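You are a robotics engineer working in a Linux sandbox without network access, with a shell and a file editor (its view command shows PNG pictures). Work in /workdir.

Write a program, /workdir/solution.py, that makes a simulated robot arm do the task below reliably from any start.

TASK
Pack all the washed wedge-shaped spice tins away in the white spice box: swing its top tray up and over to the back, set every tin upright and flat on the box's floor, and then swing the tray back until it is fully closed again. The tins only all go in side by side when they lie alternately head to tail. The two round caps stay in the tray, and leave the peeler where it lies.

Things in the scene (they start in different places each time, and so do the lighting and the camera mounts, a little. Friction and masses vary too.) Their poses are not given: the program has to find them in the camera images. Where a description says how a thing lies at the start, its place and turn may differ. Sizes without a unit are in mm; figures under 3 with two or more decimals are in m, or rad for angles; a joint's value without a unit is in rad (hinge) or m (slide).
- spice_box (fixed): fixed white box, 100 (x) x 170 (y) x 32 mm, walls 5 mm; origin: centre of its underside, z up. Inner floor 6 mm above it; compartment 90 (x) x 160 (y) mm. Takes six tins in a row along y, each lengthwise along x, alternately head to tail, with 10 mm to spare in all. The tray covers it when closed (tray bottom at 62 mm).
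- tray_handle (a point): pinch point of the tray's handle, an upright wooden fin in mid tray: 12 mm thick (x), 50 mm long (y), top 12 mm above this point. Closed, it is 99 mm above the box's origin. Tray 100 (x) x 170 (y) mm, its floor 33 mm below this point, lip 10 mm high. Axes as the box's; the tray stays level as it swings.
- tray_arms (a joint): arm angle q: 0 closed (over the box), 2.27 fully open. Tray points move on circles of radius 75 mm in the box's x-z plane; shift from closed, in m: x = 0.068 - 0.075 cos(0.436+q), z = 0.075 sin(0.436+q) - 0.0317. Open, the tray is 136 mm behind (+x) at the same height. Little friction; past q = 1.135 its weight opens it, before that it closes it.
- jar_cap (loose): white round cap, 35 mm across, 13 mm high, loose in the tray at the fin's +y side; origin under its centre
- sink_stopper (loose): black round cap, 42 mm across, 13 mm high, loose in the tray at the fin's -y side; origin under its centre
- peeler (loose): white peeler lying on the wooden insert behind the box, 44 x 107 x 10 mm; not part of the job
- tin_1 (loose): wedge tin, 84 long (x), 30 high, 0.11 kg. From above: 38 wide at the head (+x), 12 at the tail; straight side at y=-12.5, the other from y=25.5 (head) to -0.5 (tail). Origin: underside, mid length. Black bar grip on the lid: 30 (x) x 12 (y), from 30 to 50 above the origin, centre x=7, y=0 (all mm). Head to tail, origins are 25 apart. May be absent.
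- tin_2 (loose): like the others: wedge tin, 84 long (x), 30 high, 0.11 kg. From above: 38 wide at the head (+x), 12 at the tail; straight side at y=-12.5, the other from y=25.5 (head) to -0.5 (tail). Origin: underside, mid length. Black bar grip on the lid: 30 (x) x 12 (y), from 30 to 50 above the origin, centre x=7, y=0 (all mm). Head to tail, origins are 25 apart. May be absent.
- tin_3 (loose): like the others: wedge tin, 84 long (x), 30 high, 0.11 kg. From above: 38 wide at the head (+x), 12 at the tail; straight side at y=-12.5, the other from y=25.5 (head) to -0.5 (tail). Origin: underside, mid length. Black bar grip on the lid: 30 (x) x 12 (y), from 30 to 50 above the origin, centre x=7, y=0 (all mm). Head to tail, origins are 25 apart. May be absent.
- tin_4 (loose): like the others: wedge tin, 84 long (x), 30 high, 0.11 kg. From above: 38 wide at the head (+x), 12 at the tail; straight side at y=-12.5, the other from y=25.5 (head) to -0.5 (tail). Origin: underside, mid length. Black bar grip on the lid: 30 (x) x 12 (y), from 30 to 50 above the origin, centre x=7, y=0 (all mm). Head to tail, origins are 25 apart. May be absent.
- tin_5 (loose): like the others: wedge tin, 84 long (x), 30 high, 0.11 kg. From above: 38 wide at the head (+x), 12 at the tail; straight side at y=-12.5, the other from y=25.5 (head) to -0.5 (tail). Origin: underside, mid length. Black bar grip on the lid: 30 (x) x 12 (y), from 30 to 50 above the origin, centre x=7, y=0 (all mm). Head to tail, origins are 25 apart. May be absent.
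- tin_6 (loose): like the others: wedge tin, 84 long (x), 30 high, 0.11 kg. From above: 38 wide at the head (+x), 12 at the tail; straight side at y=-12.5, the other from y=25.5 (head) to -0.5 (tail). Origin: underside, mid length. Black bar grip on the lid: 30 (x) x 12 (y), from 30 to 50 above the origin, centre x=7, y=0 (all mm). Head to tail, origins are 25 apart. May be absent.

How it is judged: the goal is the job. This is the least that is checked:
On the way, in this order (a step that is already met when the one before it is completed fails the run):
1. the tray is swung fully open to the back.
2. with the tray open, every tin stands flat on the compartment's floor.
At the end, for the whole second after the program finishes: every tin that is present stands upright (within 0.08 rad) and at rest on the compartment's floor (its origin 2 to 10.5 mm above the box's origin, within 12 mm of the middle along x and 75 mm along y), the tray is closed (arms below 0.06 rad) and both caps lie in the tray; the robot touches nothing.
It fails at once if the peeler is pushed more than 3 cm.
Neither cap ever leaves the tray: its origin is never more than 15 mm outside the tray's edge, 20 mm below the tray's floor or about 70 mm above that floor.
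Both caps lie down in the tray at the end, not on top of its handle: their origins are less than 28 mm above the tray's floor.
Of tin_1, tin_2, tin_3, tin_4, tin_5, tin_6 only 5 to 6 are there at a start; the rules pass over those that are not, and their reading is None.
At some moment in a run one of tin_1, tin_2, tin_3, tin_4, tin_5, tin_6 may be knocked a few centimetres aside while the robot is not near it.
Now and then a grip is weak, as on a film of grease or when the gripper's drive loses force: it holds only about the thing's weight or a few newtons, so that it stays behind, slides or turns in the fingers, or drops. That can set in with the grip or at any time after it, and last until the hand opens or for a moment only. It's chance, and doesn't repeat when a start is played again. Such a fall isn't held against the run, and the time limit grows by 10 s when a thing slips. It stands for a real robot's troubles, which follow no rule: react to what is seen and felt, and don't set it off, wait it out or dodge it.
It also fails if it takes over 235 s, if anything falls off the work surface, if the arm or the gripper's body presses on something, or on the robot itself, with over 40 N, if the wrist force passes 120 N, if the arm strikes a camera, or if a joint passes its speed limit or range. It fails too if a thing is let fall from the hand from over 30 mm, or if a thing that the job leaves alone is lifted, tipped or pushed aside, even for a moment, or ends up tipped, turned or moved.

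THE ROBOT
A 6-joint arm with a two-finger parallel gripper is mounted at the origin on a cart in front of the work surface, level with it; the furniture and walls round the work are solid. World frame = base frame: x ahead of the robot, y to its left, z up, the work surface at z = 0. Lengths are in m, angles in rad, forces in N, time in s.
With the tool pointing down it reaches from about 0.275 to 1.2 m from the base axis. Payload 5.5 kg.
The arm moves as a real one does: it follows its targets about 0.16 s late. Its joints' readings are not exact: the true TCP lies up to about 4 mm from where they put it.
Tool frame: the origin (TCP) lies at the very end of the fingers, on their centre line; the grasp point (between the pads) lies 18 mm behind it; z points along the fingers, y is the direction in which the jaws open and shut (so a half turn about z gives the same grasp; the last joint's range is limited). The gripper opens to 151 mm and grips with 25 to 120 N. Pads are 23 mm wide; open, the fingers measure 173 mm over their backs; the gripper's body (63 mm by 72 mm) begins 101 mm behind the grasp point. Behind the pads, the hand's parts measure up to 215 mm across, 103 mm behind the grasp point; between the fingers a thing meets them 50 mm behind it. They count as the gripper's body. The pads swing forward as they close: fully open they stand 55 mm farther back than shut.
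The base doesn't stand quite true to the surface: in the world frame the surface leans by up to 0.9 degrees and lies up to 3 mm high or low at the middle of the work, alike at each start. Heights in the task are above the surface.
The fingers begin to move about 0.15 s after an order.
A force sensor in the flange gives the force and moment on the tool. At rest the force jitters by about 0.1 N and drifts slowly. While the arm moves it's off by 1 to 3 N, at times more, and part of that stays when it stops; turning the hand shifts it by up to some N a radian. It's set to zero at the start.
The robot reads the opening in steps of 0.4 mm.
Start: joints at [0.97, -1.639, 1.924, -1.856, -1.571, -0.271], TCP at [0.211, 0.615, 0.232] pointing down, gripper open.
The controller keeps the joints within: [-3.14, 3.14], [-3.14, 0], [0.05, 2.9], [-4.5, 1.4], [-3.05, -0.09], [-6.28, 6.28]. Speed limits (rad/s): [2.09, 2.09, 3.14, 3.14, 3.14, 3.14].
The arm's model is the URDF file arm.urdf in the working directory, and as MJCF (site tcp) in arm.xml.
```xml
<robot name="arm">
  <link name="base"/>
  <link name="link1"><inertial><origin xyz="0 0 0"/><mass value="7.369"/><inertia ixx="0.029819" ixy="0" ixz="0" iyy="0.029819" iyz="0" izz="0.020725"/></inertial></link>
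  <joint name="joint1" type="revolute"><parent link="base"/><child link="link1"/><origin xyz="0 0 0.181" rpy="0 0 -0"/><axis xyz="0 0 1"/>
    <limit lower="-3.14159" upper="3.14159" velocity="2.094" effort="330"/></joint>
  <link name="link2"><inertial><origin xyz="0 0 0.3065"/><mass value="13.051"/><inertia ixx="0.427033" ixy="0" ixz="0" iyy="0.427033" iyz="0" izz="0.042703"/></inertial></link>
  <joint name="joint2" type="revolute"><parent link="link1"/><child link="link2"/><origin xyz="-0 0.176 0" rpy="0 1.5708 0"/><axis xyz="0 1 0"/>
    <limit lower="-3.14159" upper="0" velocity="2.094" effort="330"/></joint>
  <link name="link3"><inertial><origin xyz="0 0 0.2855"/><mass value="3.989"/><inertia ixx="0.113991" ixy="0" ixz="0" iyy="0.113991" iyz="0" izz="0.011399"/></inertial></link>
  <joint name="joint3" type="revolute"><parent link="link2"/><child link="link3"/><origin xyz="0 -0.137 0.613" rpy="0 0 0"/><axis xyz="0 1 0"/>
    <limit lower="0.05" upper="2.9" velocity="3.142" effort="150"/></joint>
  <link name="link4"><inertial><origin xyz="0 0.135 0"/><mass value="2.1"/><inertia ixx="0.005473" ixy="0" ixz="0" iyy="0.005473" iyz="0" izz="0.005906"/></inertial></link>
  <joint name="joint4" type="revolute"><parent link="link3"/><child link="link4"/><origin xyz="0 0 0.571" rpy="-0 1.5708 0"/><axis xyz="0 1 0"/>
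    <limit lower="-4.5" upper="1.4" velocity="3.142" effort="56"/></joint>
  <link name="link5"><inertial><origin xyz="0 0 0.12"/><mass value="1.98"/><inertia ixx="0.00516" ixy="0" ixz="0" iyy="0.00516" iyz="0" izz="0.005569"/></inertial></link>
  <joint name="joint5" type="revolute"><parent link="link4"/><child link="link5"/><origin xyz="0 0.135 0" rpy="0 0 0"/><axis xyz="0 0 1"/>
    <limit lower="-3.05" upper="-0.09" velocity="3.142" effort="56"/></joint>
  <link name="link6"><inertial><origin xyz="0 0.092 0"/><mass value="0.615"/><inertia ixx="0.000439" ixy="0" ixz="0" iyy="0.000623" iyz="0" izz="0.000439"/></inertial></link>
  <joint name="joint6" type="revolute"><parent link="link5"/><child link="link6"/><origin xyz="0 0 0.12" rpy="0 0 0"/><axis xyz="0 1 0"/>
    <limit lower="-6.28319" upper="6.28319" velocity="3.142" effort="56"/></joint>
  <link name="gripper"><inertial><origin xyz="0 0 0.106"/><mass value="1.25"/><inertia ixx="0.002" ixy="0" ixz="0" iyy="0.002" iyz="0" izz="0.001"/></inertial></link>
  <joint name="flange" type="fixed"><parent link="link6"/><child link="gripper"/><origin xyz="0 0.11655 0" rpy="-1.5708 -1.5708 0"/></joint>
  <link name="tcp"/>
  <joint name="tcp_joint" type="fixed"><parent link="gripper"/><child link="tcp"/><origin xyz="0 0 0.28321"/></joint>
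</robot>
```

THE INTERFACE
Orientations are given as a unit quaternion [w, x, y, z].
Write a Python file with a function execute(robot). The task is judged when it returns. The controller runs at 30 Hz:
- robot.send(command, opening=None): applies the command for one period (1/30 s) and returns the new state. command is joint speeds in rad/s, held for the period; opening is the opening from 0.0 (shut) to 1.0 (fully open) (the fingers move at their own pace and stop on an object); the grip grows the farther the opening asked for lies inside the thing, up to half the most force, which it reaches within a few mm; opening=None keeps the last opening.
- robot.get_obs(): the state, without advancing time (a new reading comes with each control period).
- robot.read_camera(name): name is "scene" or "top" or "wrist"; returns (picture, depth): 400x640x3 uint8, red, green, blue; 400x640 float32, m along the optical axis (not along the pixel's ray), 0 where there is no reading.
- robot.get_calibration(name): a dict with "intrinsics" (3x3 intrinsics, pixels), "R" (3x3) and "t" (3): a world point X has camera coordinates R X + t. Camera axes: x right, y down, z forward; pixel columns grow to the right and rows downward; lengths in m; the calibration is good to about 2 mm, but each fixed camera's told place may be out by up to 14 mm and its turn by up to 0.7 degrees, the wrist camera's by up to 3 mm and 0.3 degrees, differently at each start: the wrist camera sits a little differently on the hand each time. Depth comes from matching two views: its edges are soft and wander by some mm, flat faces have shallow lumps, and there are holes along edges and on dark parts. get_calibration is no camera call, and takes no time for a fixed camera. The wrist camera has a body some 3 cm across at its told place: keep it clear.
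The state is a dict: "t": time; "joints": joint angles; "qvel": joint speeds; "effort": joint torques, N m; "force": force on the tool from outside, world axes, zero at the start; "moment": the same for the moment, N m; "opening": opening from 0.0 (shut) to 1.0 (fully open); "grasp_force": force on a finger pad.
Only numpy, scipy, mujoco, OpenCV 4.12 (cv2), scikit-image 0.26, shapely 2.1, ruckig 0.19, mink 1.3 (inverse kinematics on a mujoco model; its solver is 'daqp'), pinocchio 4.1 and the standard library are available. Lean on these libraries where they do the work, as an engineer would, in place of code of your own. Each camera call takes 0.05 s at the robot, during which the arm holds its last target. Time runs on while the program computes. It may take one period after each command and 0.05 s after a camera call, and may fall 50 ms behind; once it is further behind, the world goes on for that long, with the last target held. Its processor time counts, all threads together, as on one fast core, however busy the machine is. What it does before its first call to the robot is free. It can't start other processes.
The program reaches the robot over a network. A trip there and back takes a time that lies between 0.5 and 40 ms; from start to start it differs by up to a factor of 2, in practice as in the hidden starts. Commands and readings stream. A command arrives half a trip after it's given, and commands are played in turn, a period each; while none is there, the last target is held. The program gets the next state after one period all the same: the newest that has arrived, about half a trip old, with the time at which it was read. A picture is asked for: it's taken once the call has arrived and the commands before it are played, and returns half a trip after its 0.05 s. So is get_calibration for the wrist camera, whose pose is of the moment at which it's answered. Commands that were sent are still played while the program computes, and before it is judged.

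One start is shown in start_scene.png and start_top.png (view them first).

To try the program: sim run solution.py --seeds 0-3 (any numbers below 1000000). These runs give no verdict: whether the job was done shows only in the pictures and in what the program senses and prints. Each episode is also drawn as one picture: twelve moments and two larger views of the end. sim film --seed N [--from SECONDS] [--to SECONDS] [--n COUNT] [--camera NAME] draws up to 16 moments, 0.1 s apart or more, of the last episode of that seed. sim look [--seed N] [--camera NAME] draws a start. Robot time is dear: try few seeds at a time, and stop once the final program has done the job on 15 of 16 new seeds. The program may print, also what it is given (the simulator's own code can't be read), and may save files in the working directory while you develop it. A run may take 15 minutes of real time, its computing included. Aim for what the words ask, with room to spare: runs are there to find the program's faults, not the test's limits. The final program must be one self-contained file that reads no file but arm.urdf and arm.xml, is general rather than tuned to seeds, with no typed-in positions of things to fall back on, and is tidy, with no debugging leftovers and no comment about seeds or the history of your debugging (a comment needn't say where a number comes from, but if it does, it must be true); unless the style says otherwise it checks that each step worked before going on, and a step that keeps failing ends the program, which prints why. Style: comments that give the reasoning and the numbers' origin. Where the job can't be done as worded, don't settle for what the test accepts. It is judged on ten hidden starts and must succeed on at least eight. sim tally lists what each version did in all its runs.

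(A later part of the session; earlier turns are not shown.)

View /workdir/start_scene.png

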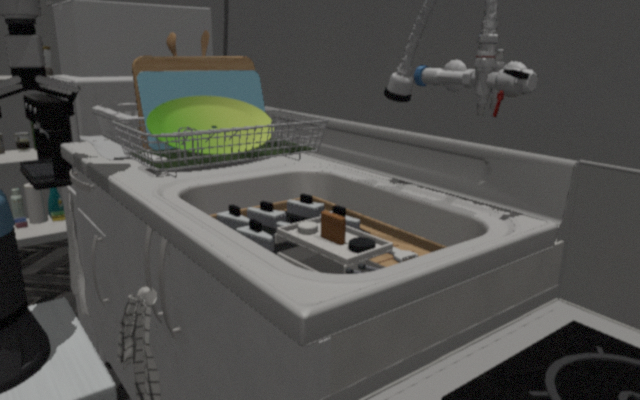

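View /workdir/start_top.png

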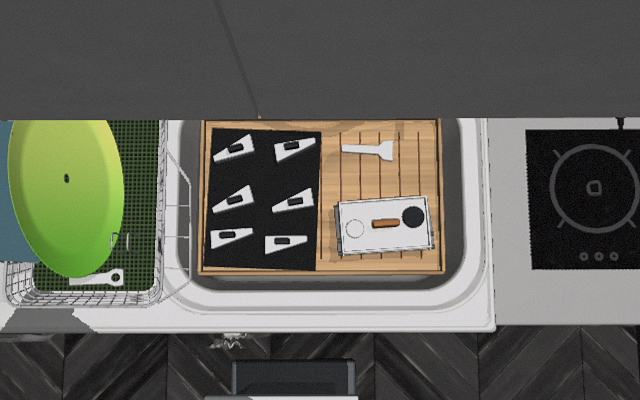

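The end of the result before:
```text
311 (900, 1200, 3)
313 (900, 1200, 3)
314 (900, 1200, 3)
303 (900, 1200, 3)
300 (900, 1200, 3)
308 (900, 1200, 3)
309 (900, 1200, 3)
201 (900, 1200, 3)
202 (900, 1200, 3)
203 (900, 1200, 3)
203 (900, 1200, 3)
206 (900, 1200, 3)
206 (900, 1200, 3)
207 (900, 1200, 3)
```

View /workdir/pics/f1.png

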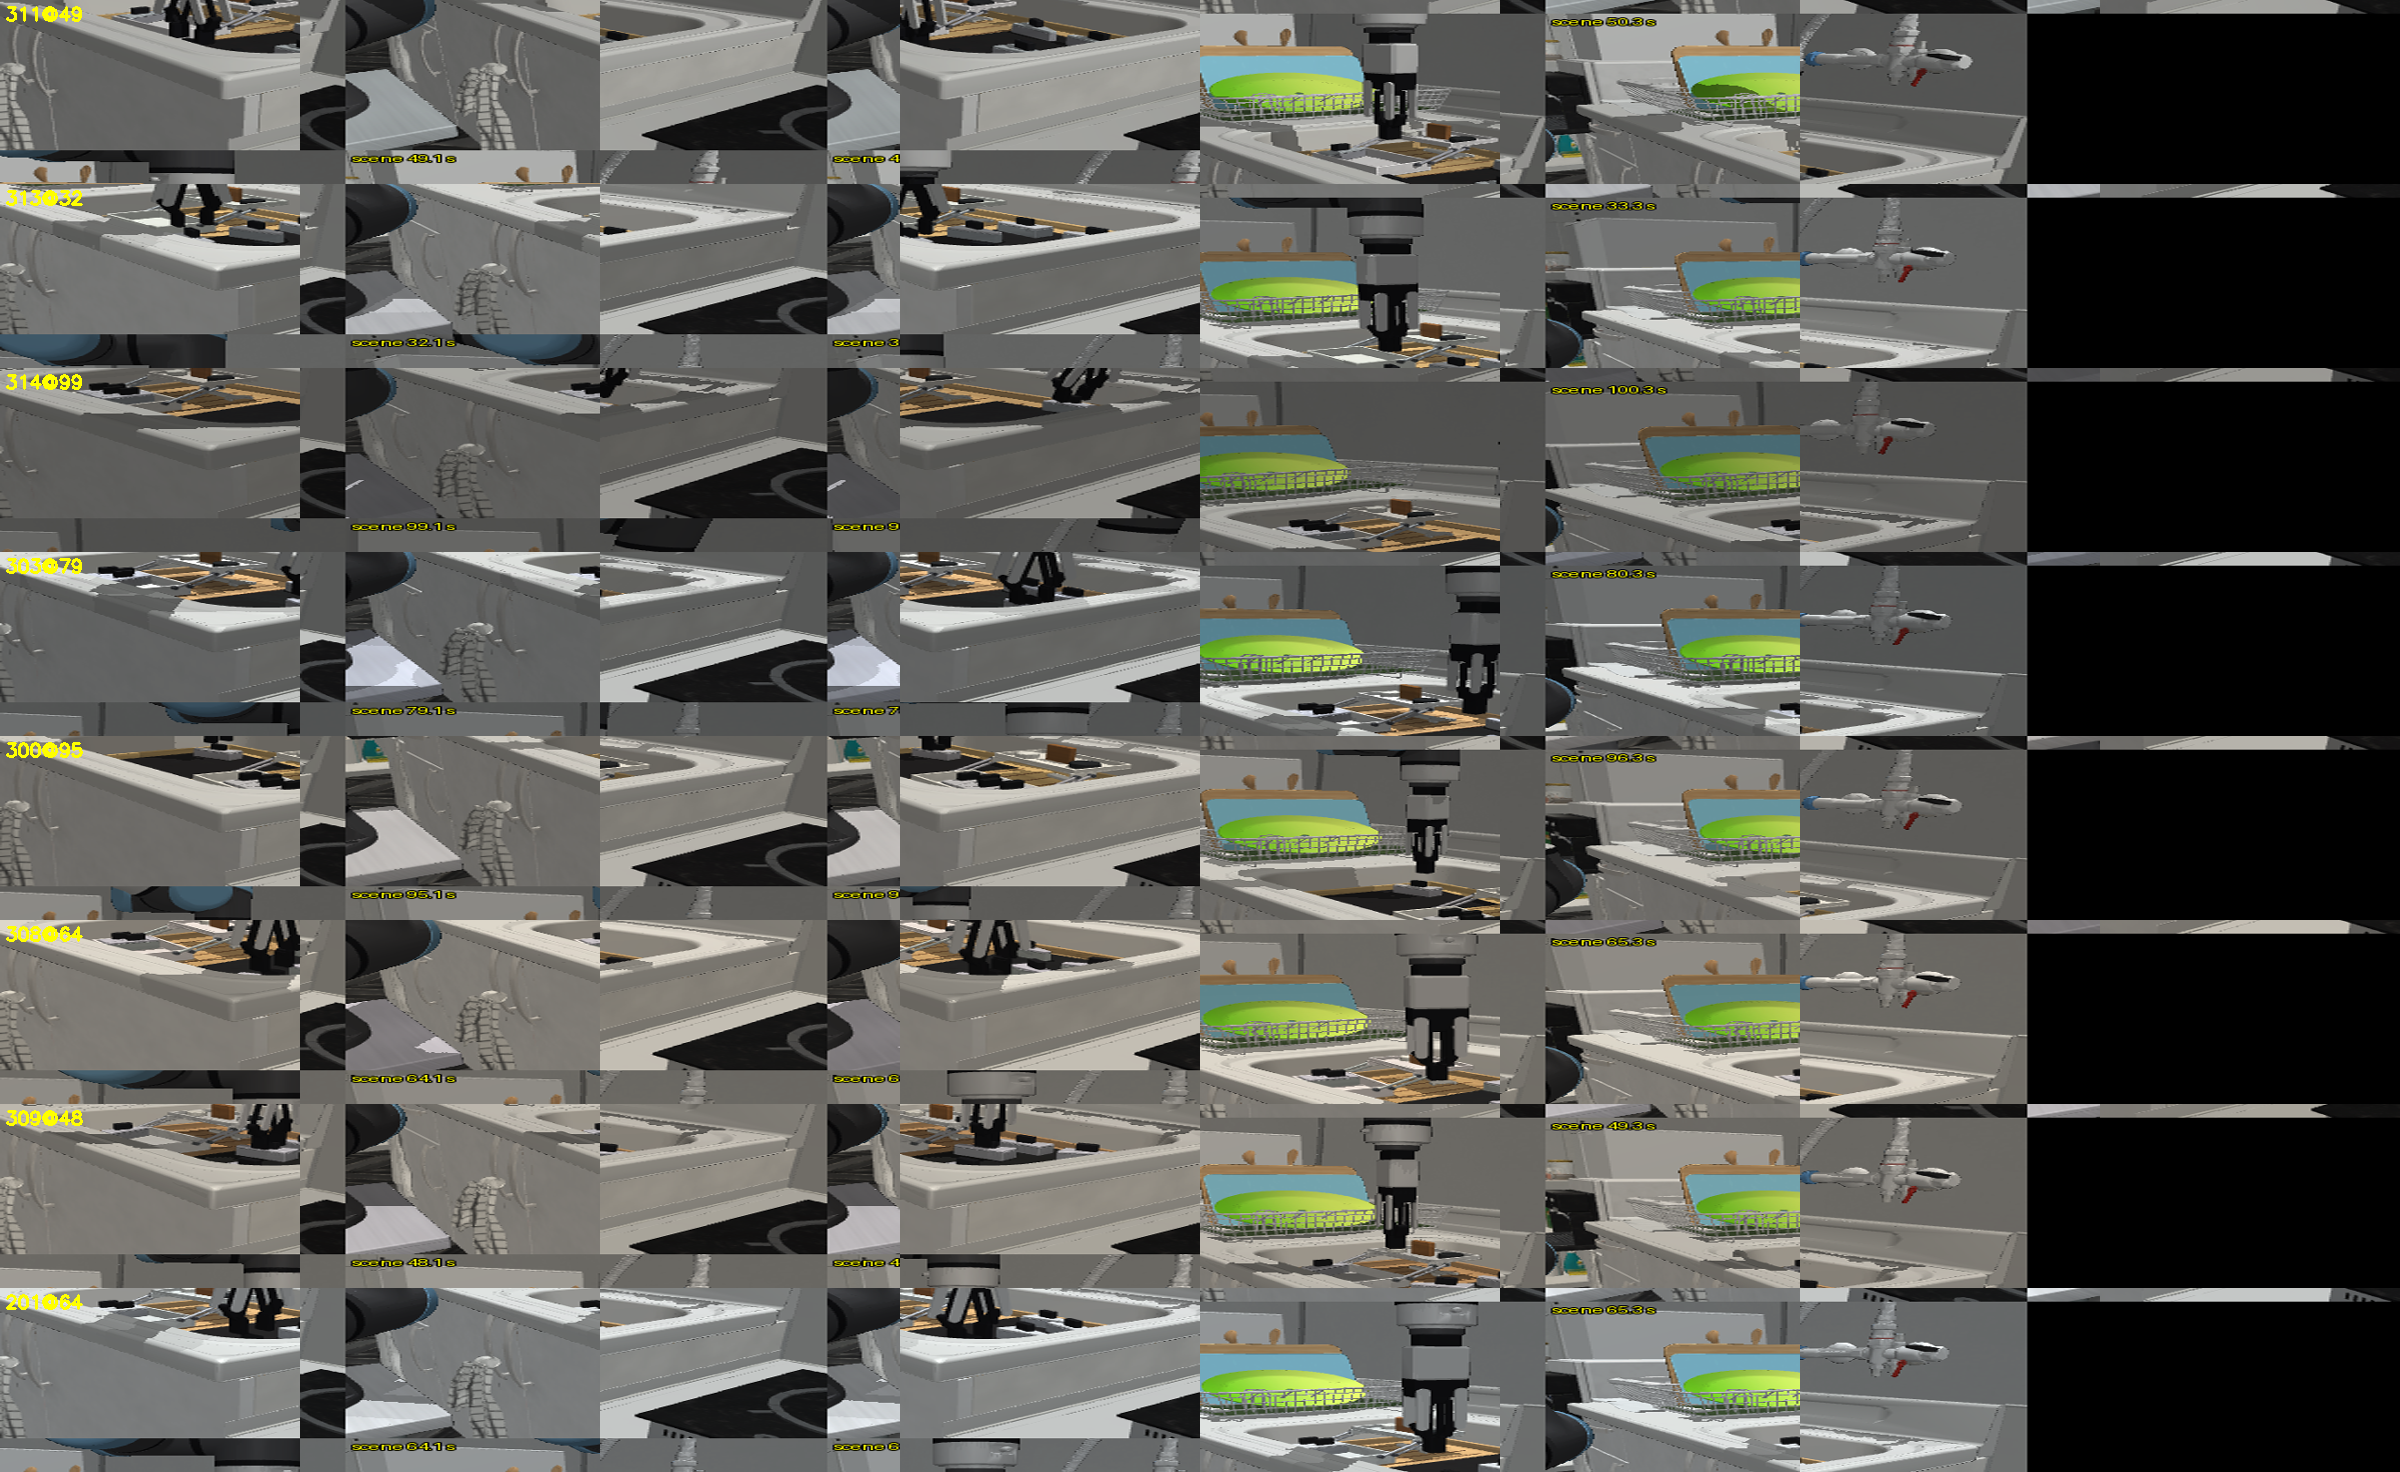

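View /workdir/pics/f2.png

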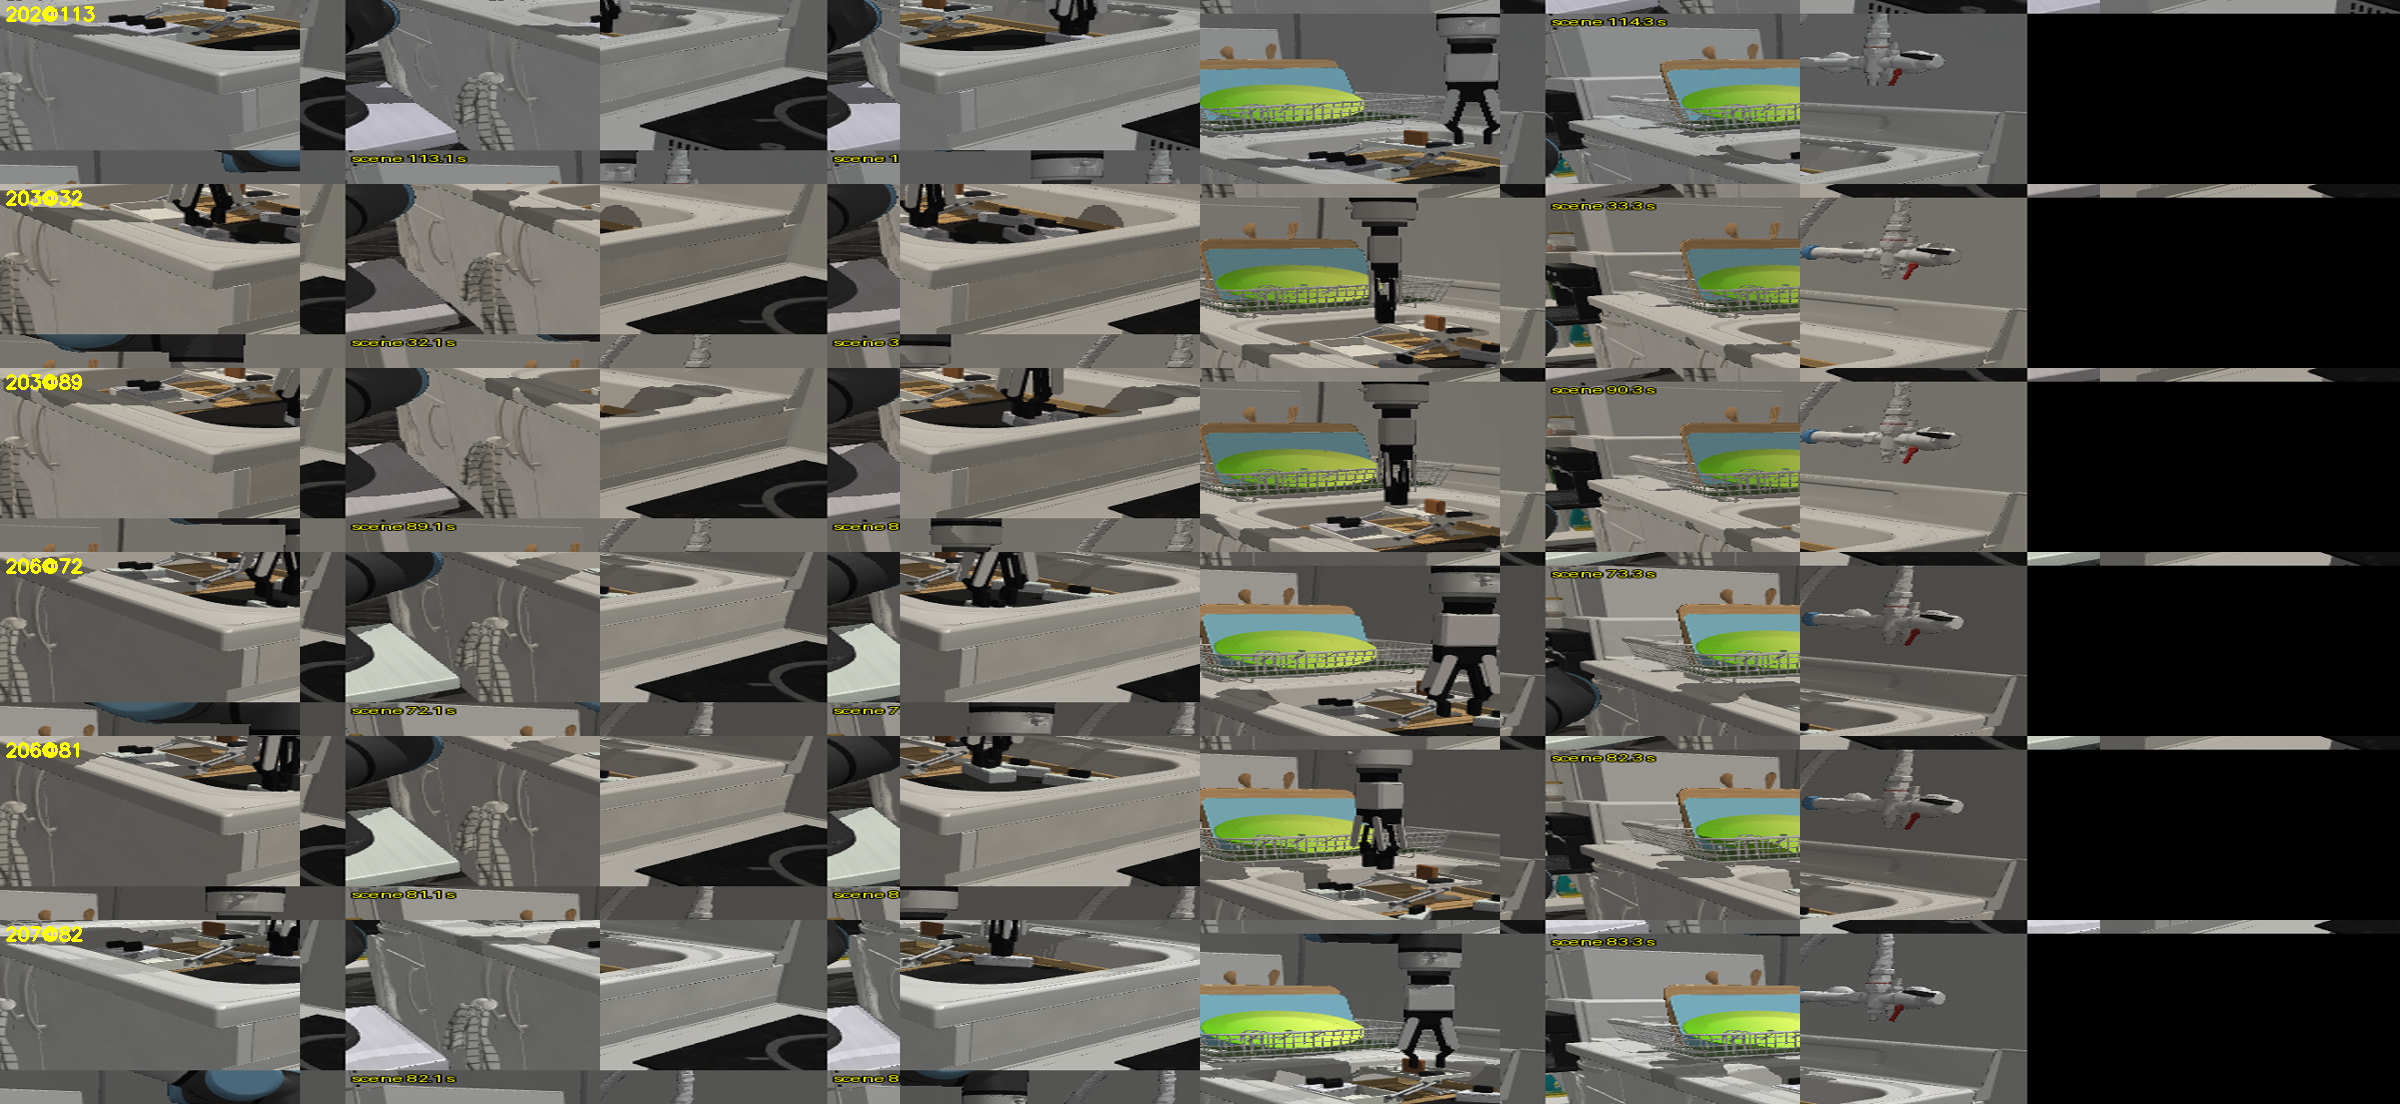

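```bash
cd /workdir && python3 - <<'E'
import subprocess,cv2,numpy as np
for name,L in (('f1',[(311,49),(313,32),(314,99),(303,79),(300,95),(308,64),(309,48),(201,64)]),('f2',[(202,113),(203,32),(203,89),(206,72),(206,81),(207,82)])):
    rows=[]
    for s,t in L:
        o=subprocess.run(f'sim film --seed {s} --from {t-1.0} --to {t+0.6} --n 9 --camera scene',shell=True,capture_output=True,text=True).stdout
        im=cv2.imread(o.split()[-1]);w,h=400,300
        r=np.hstack([cv2.resize(im[i*h:(i+1)*h,j*w:(j+1)*w][120:215,150:330],(270,190),interpolation=cv2.INTER_CUBIC) for i in range(3) for j in range(3)])
        cv2.putText(r,f'{s}@{t}',(5,20),0,.6,(0,255,255),2);rows.append(r)
    cv2.imwrite(f'pics/{name}.png',np.vstack(rows))
E
```

View /workdir/pics/f1.png

View /workdir/pics/f2.png

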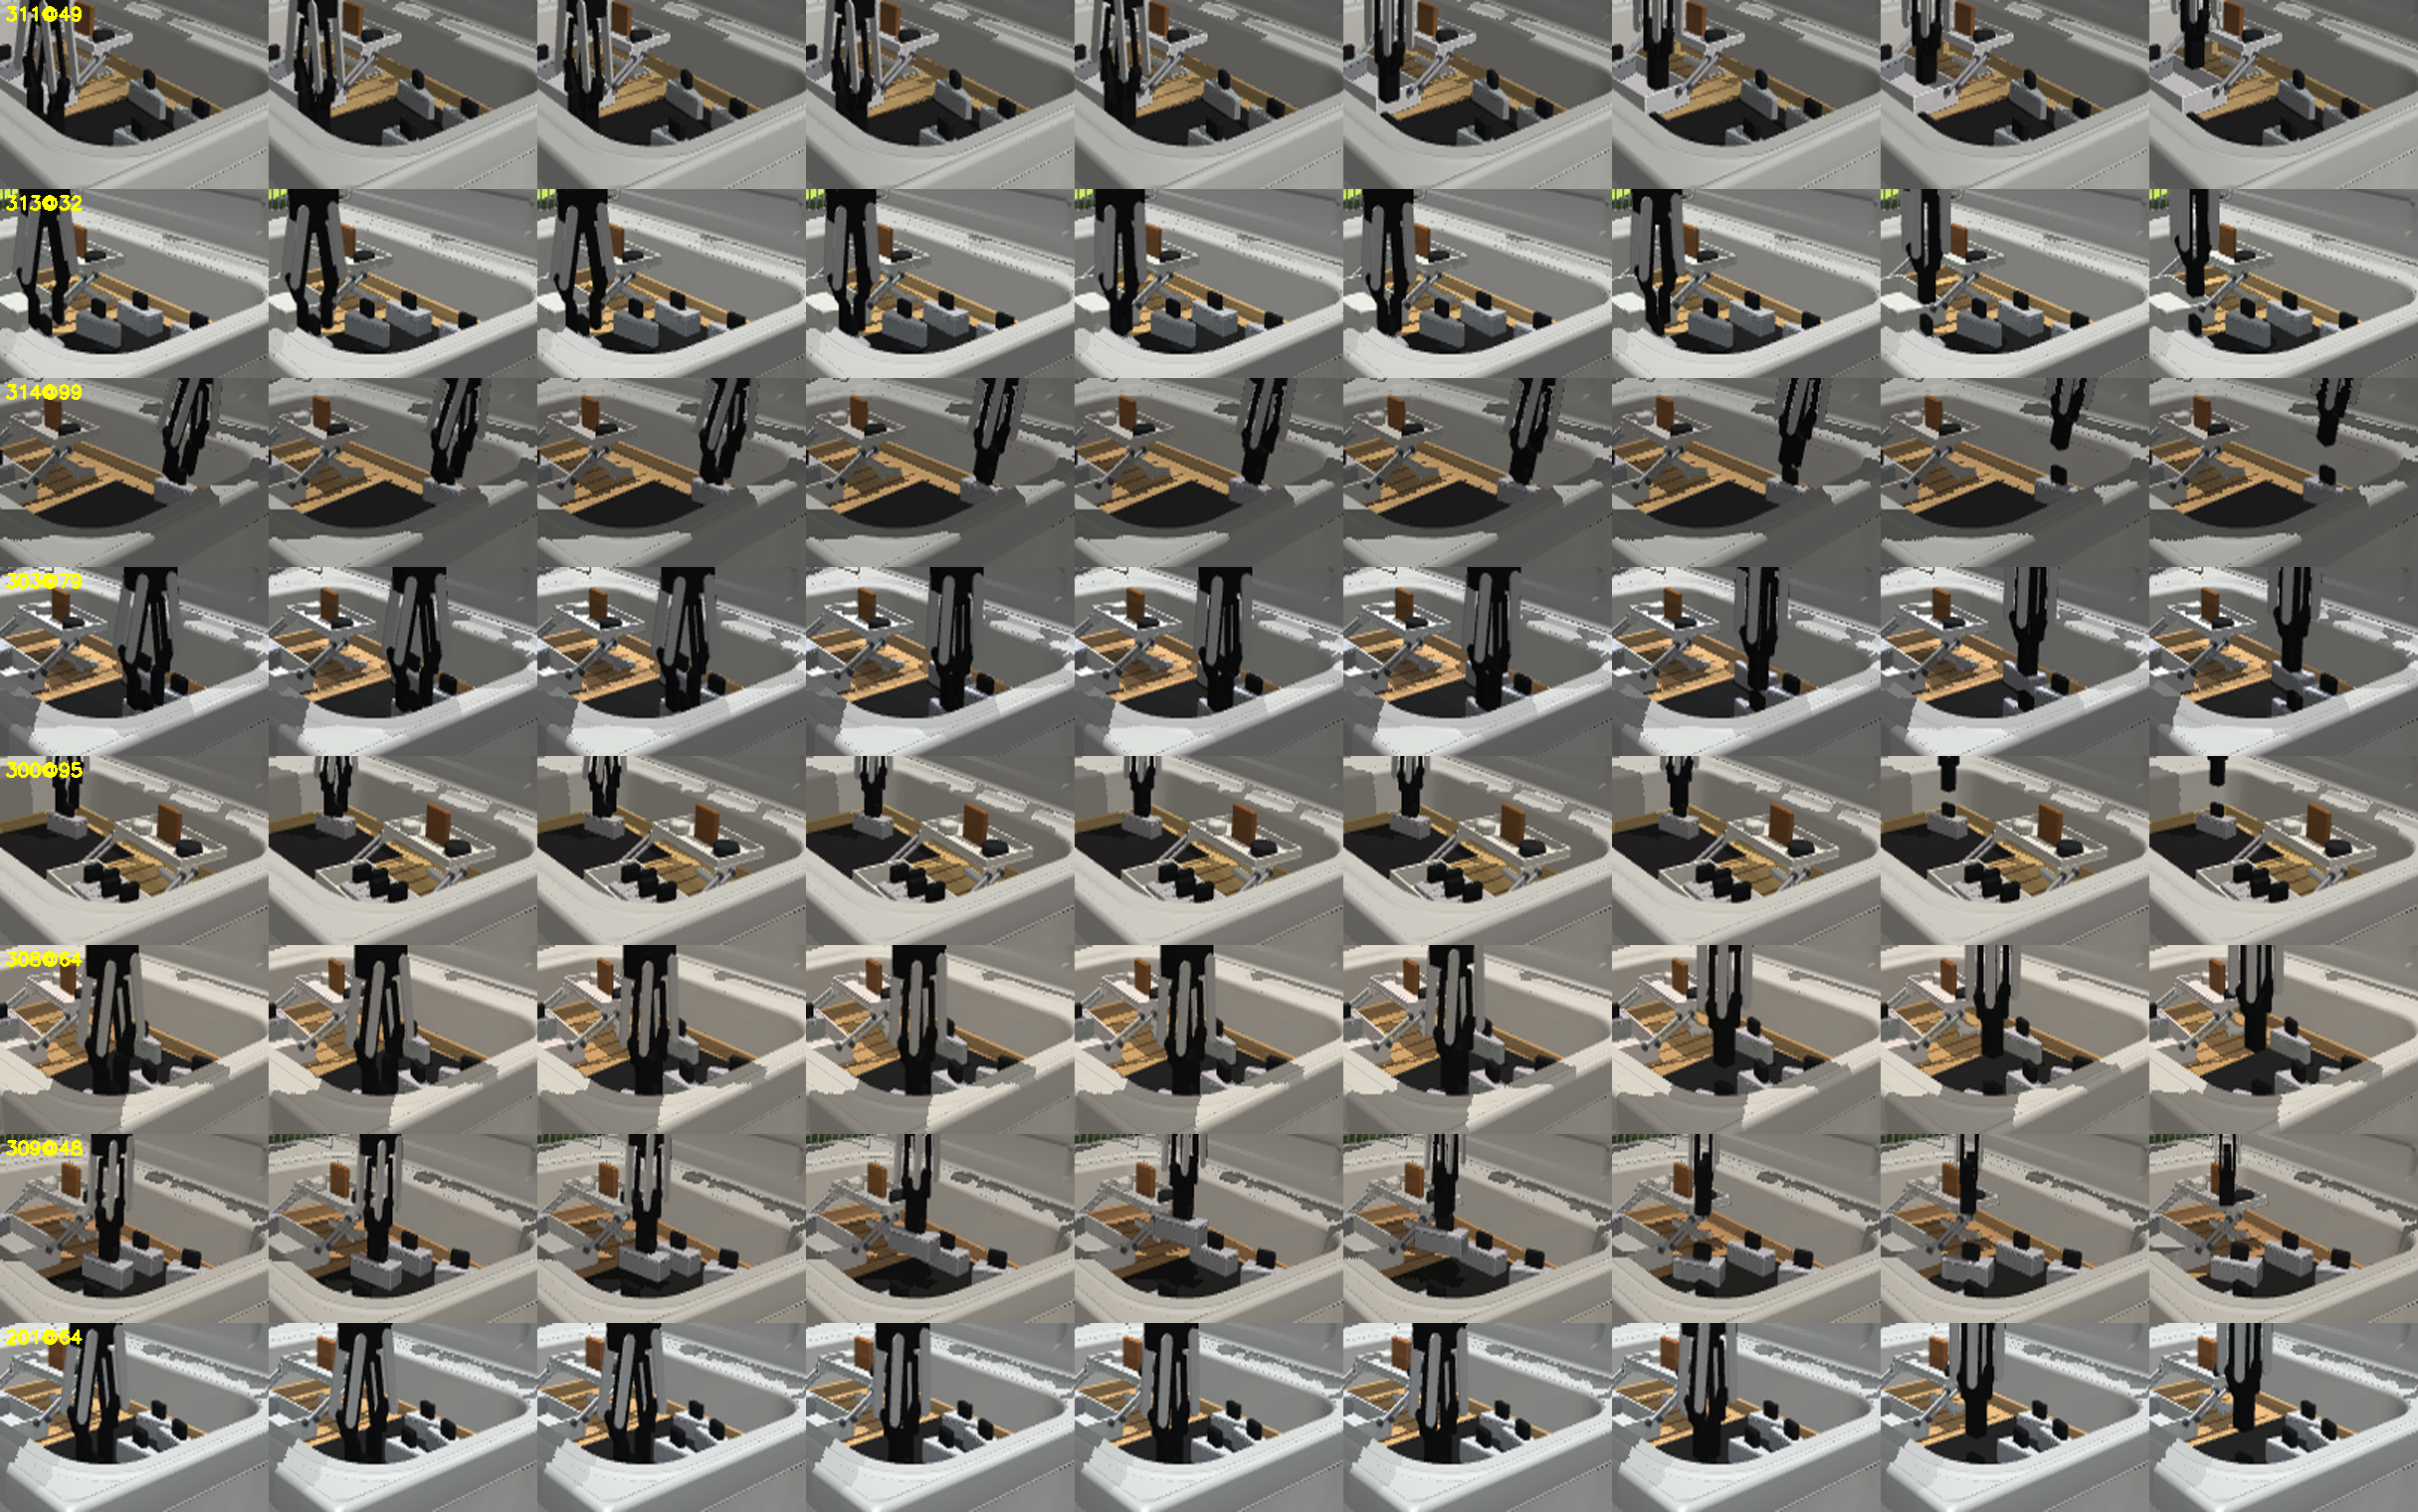

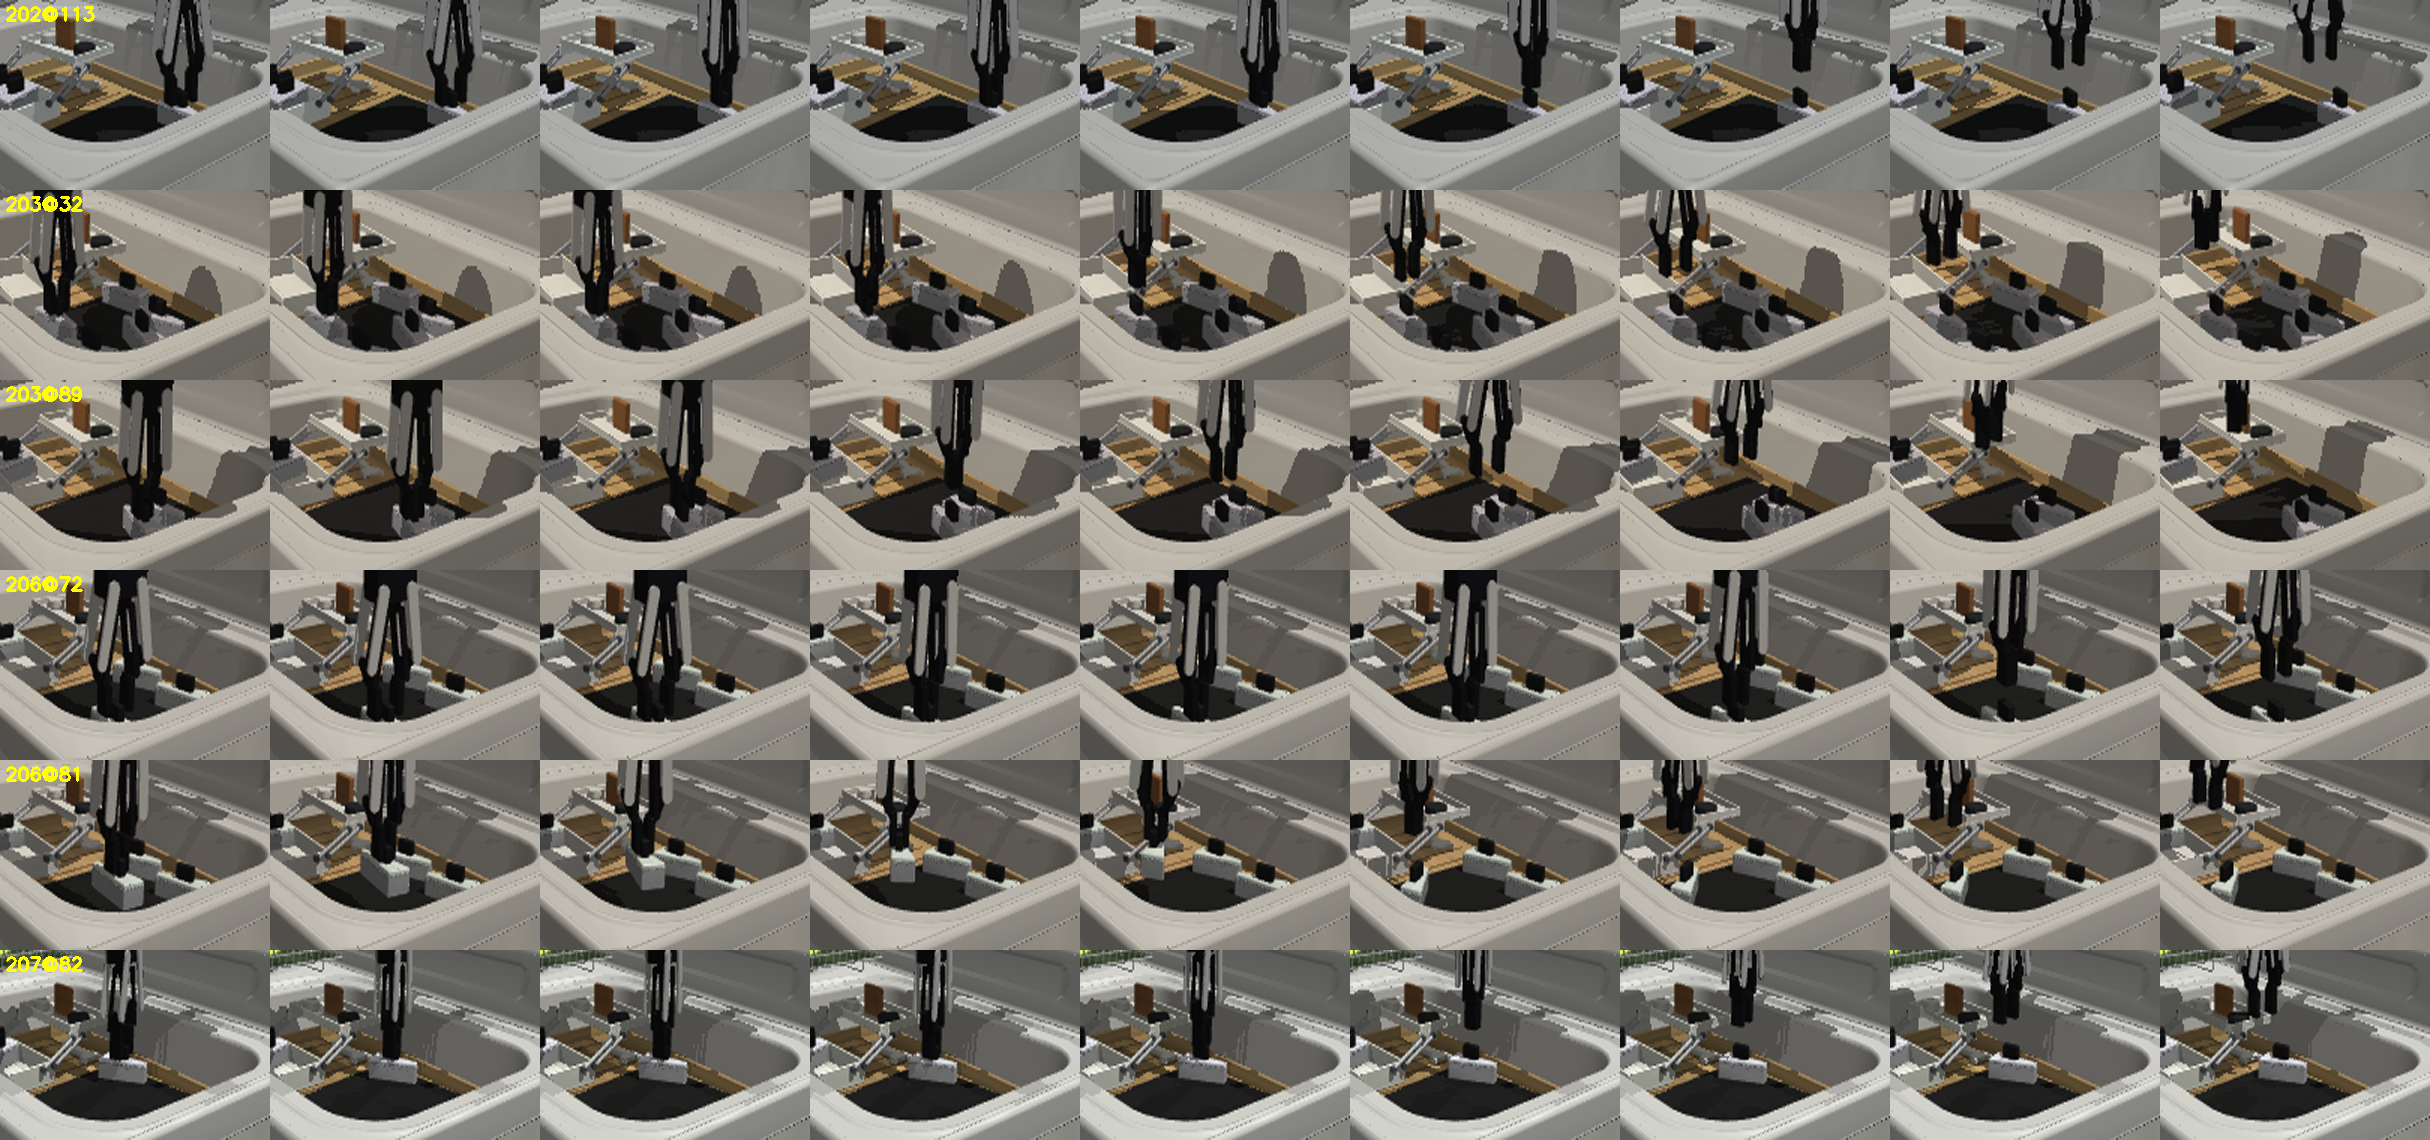

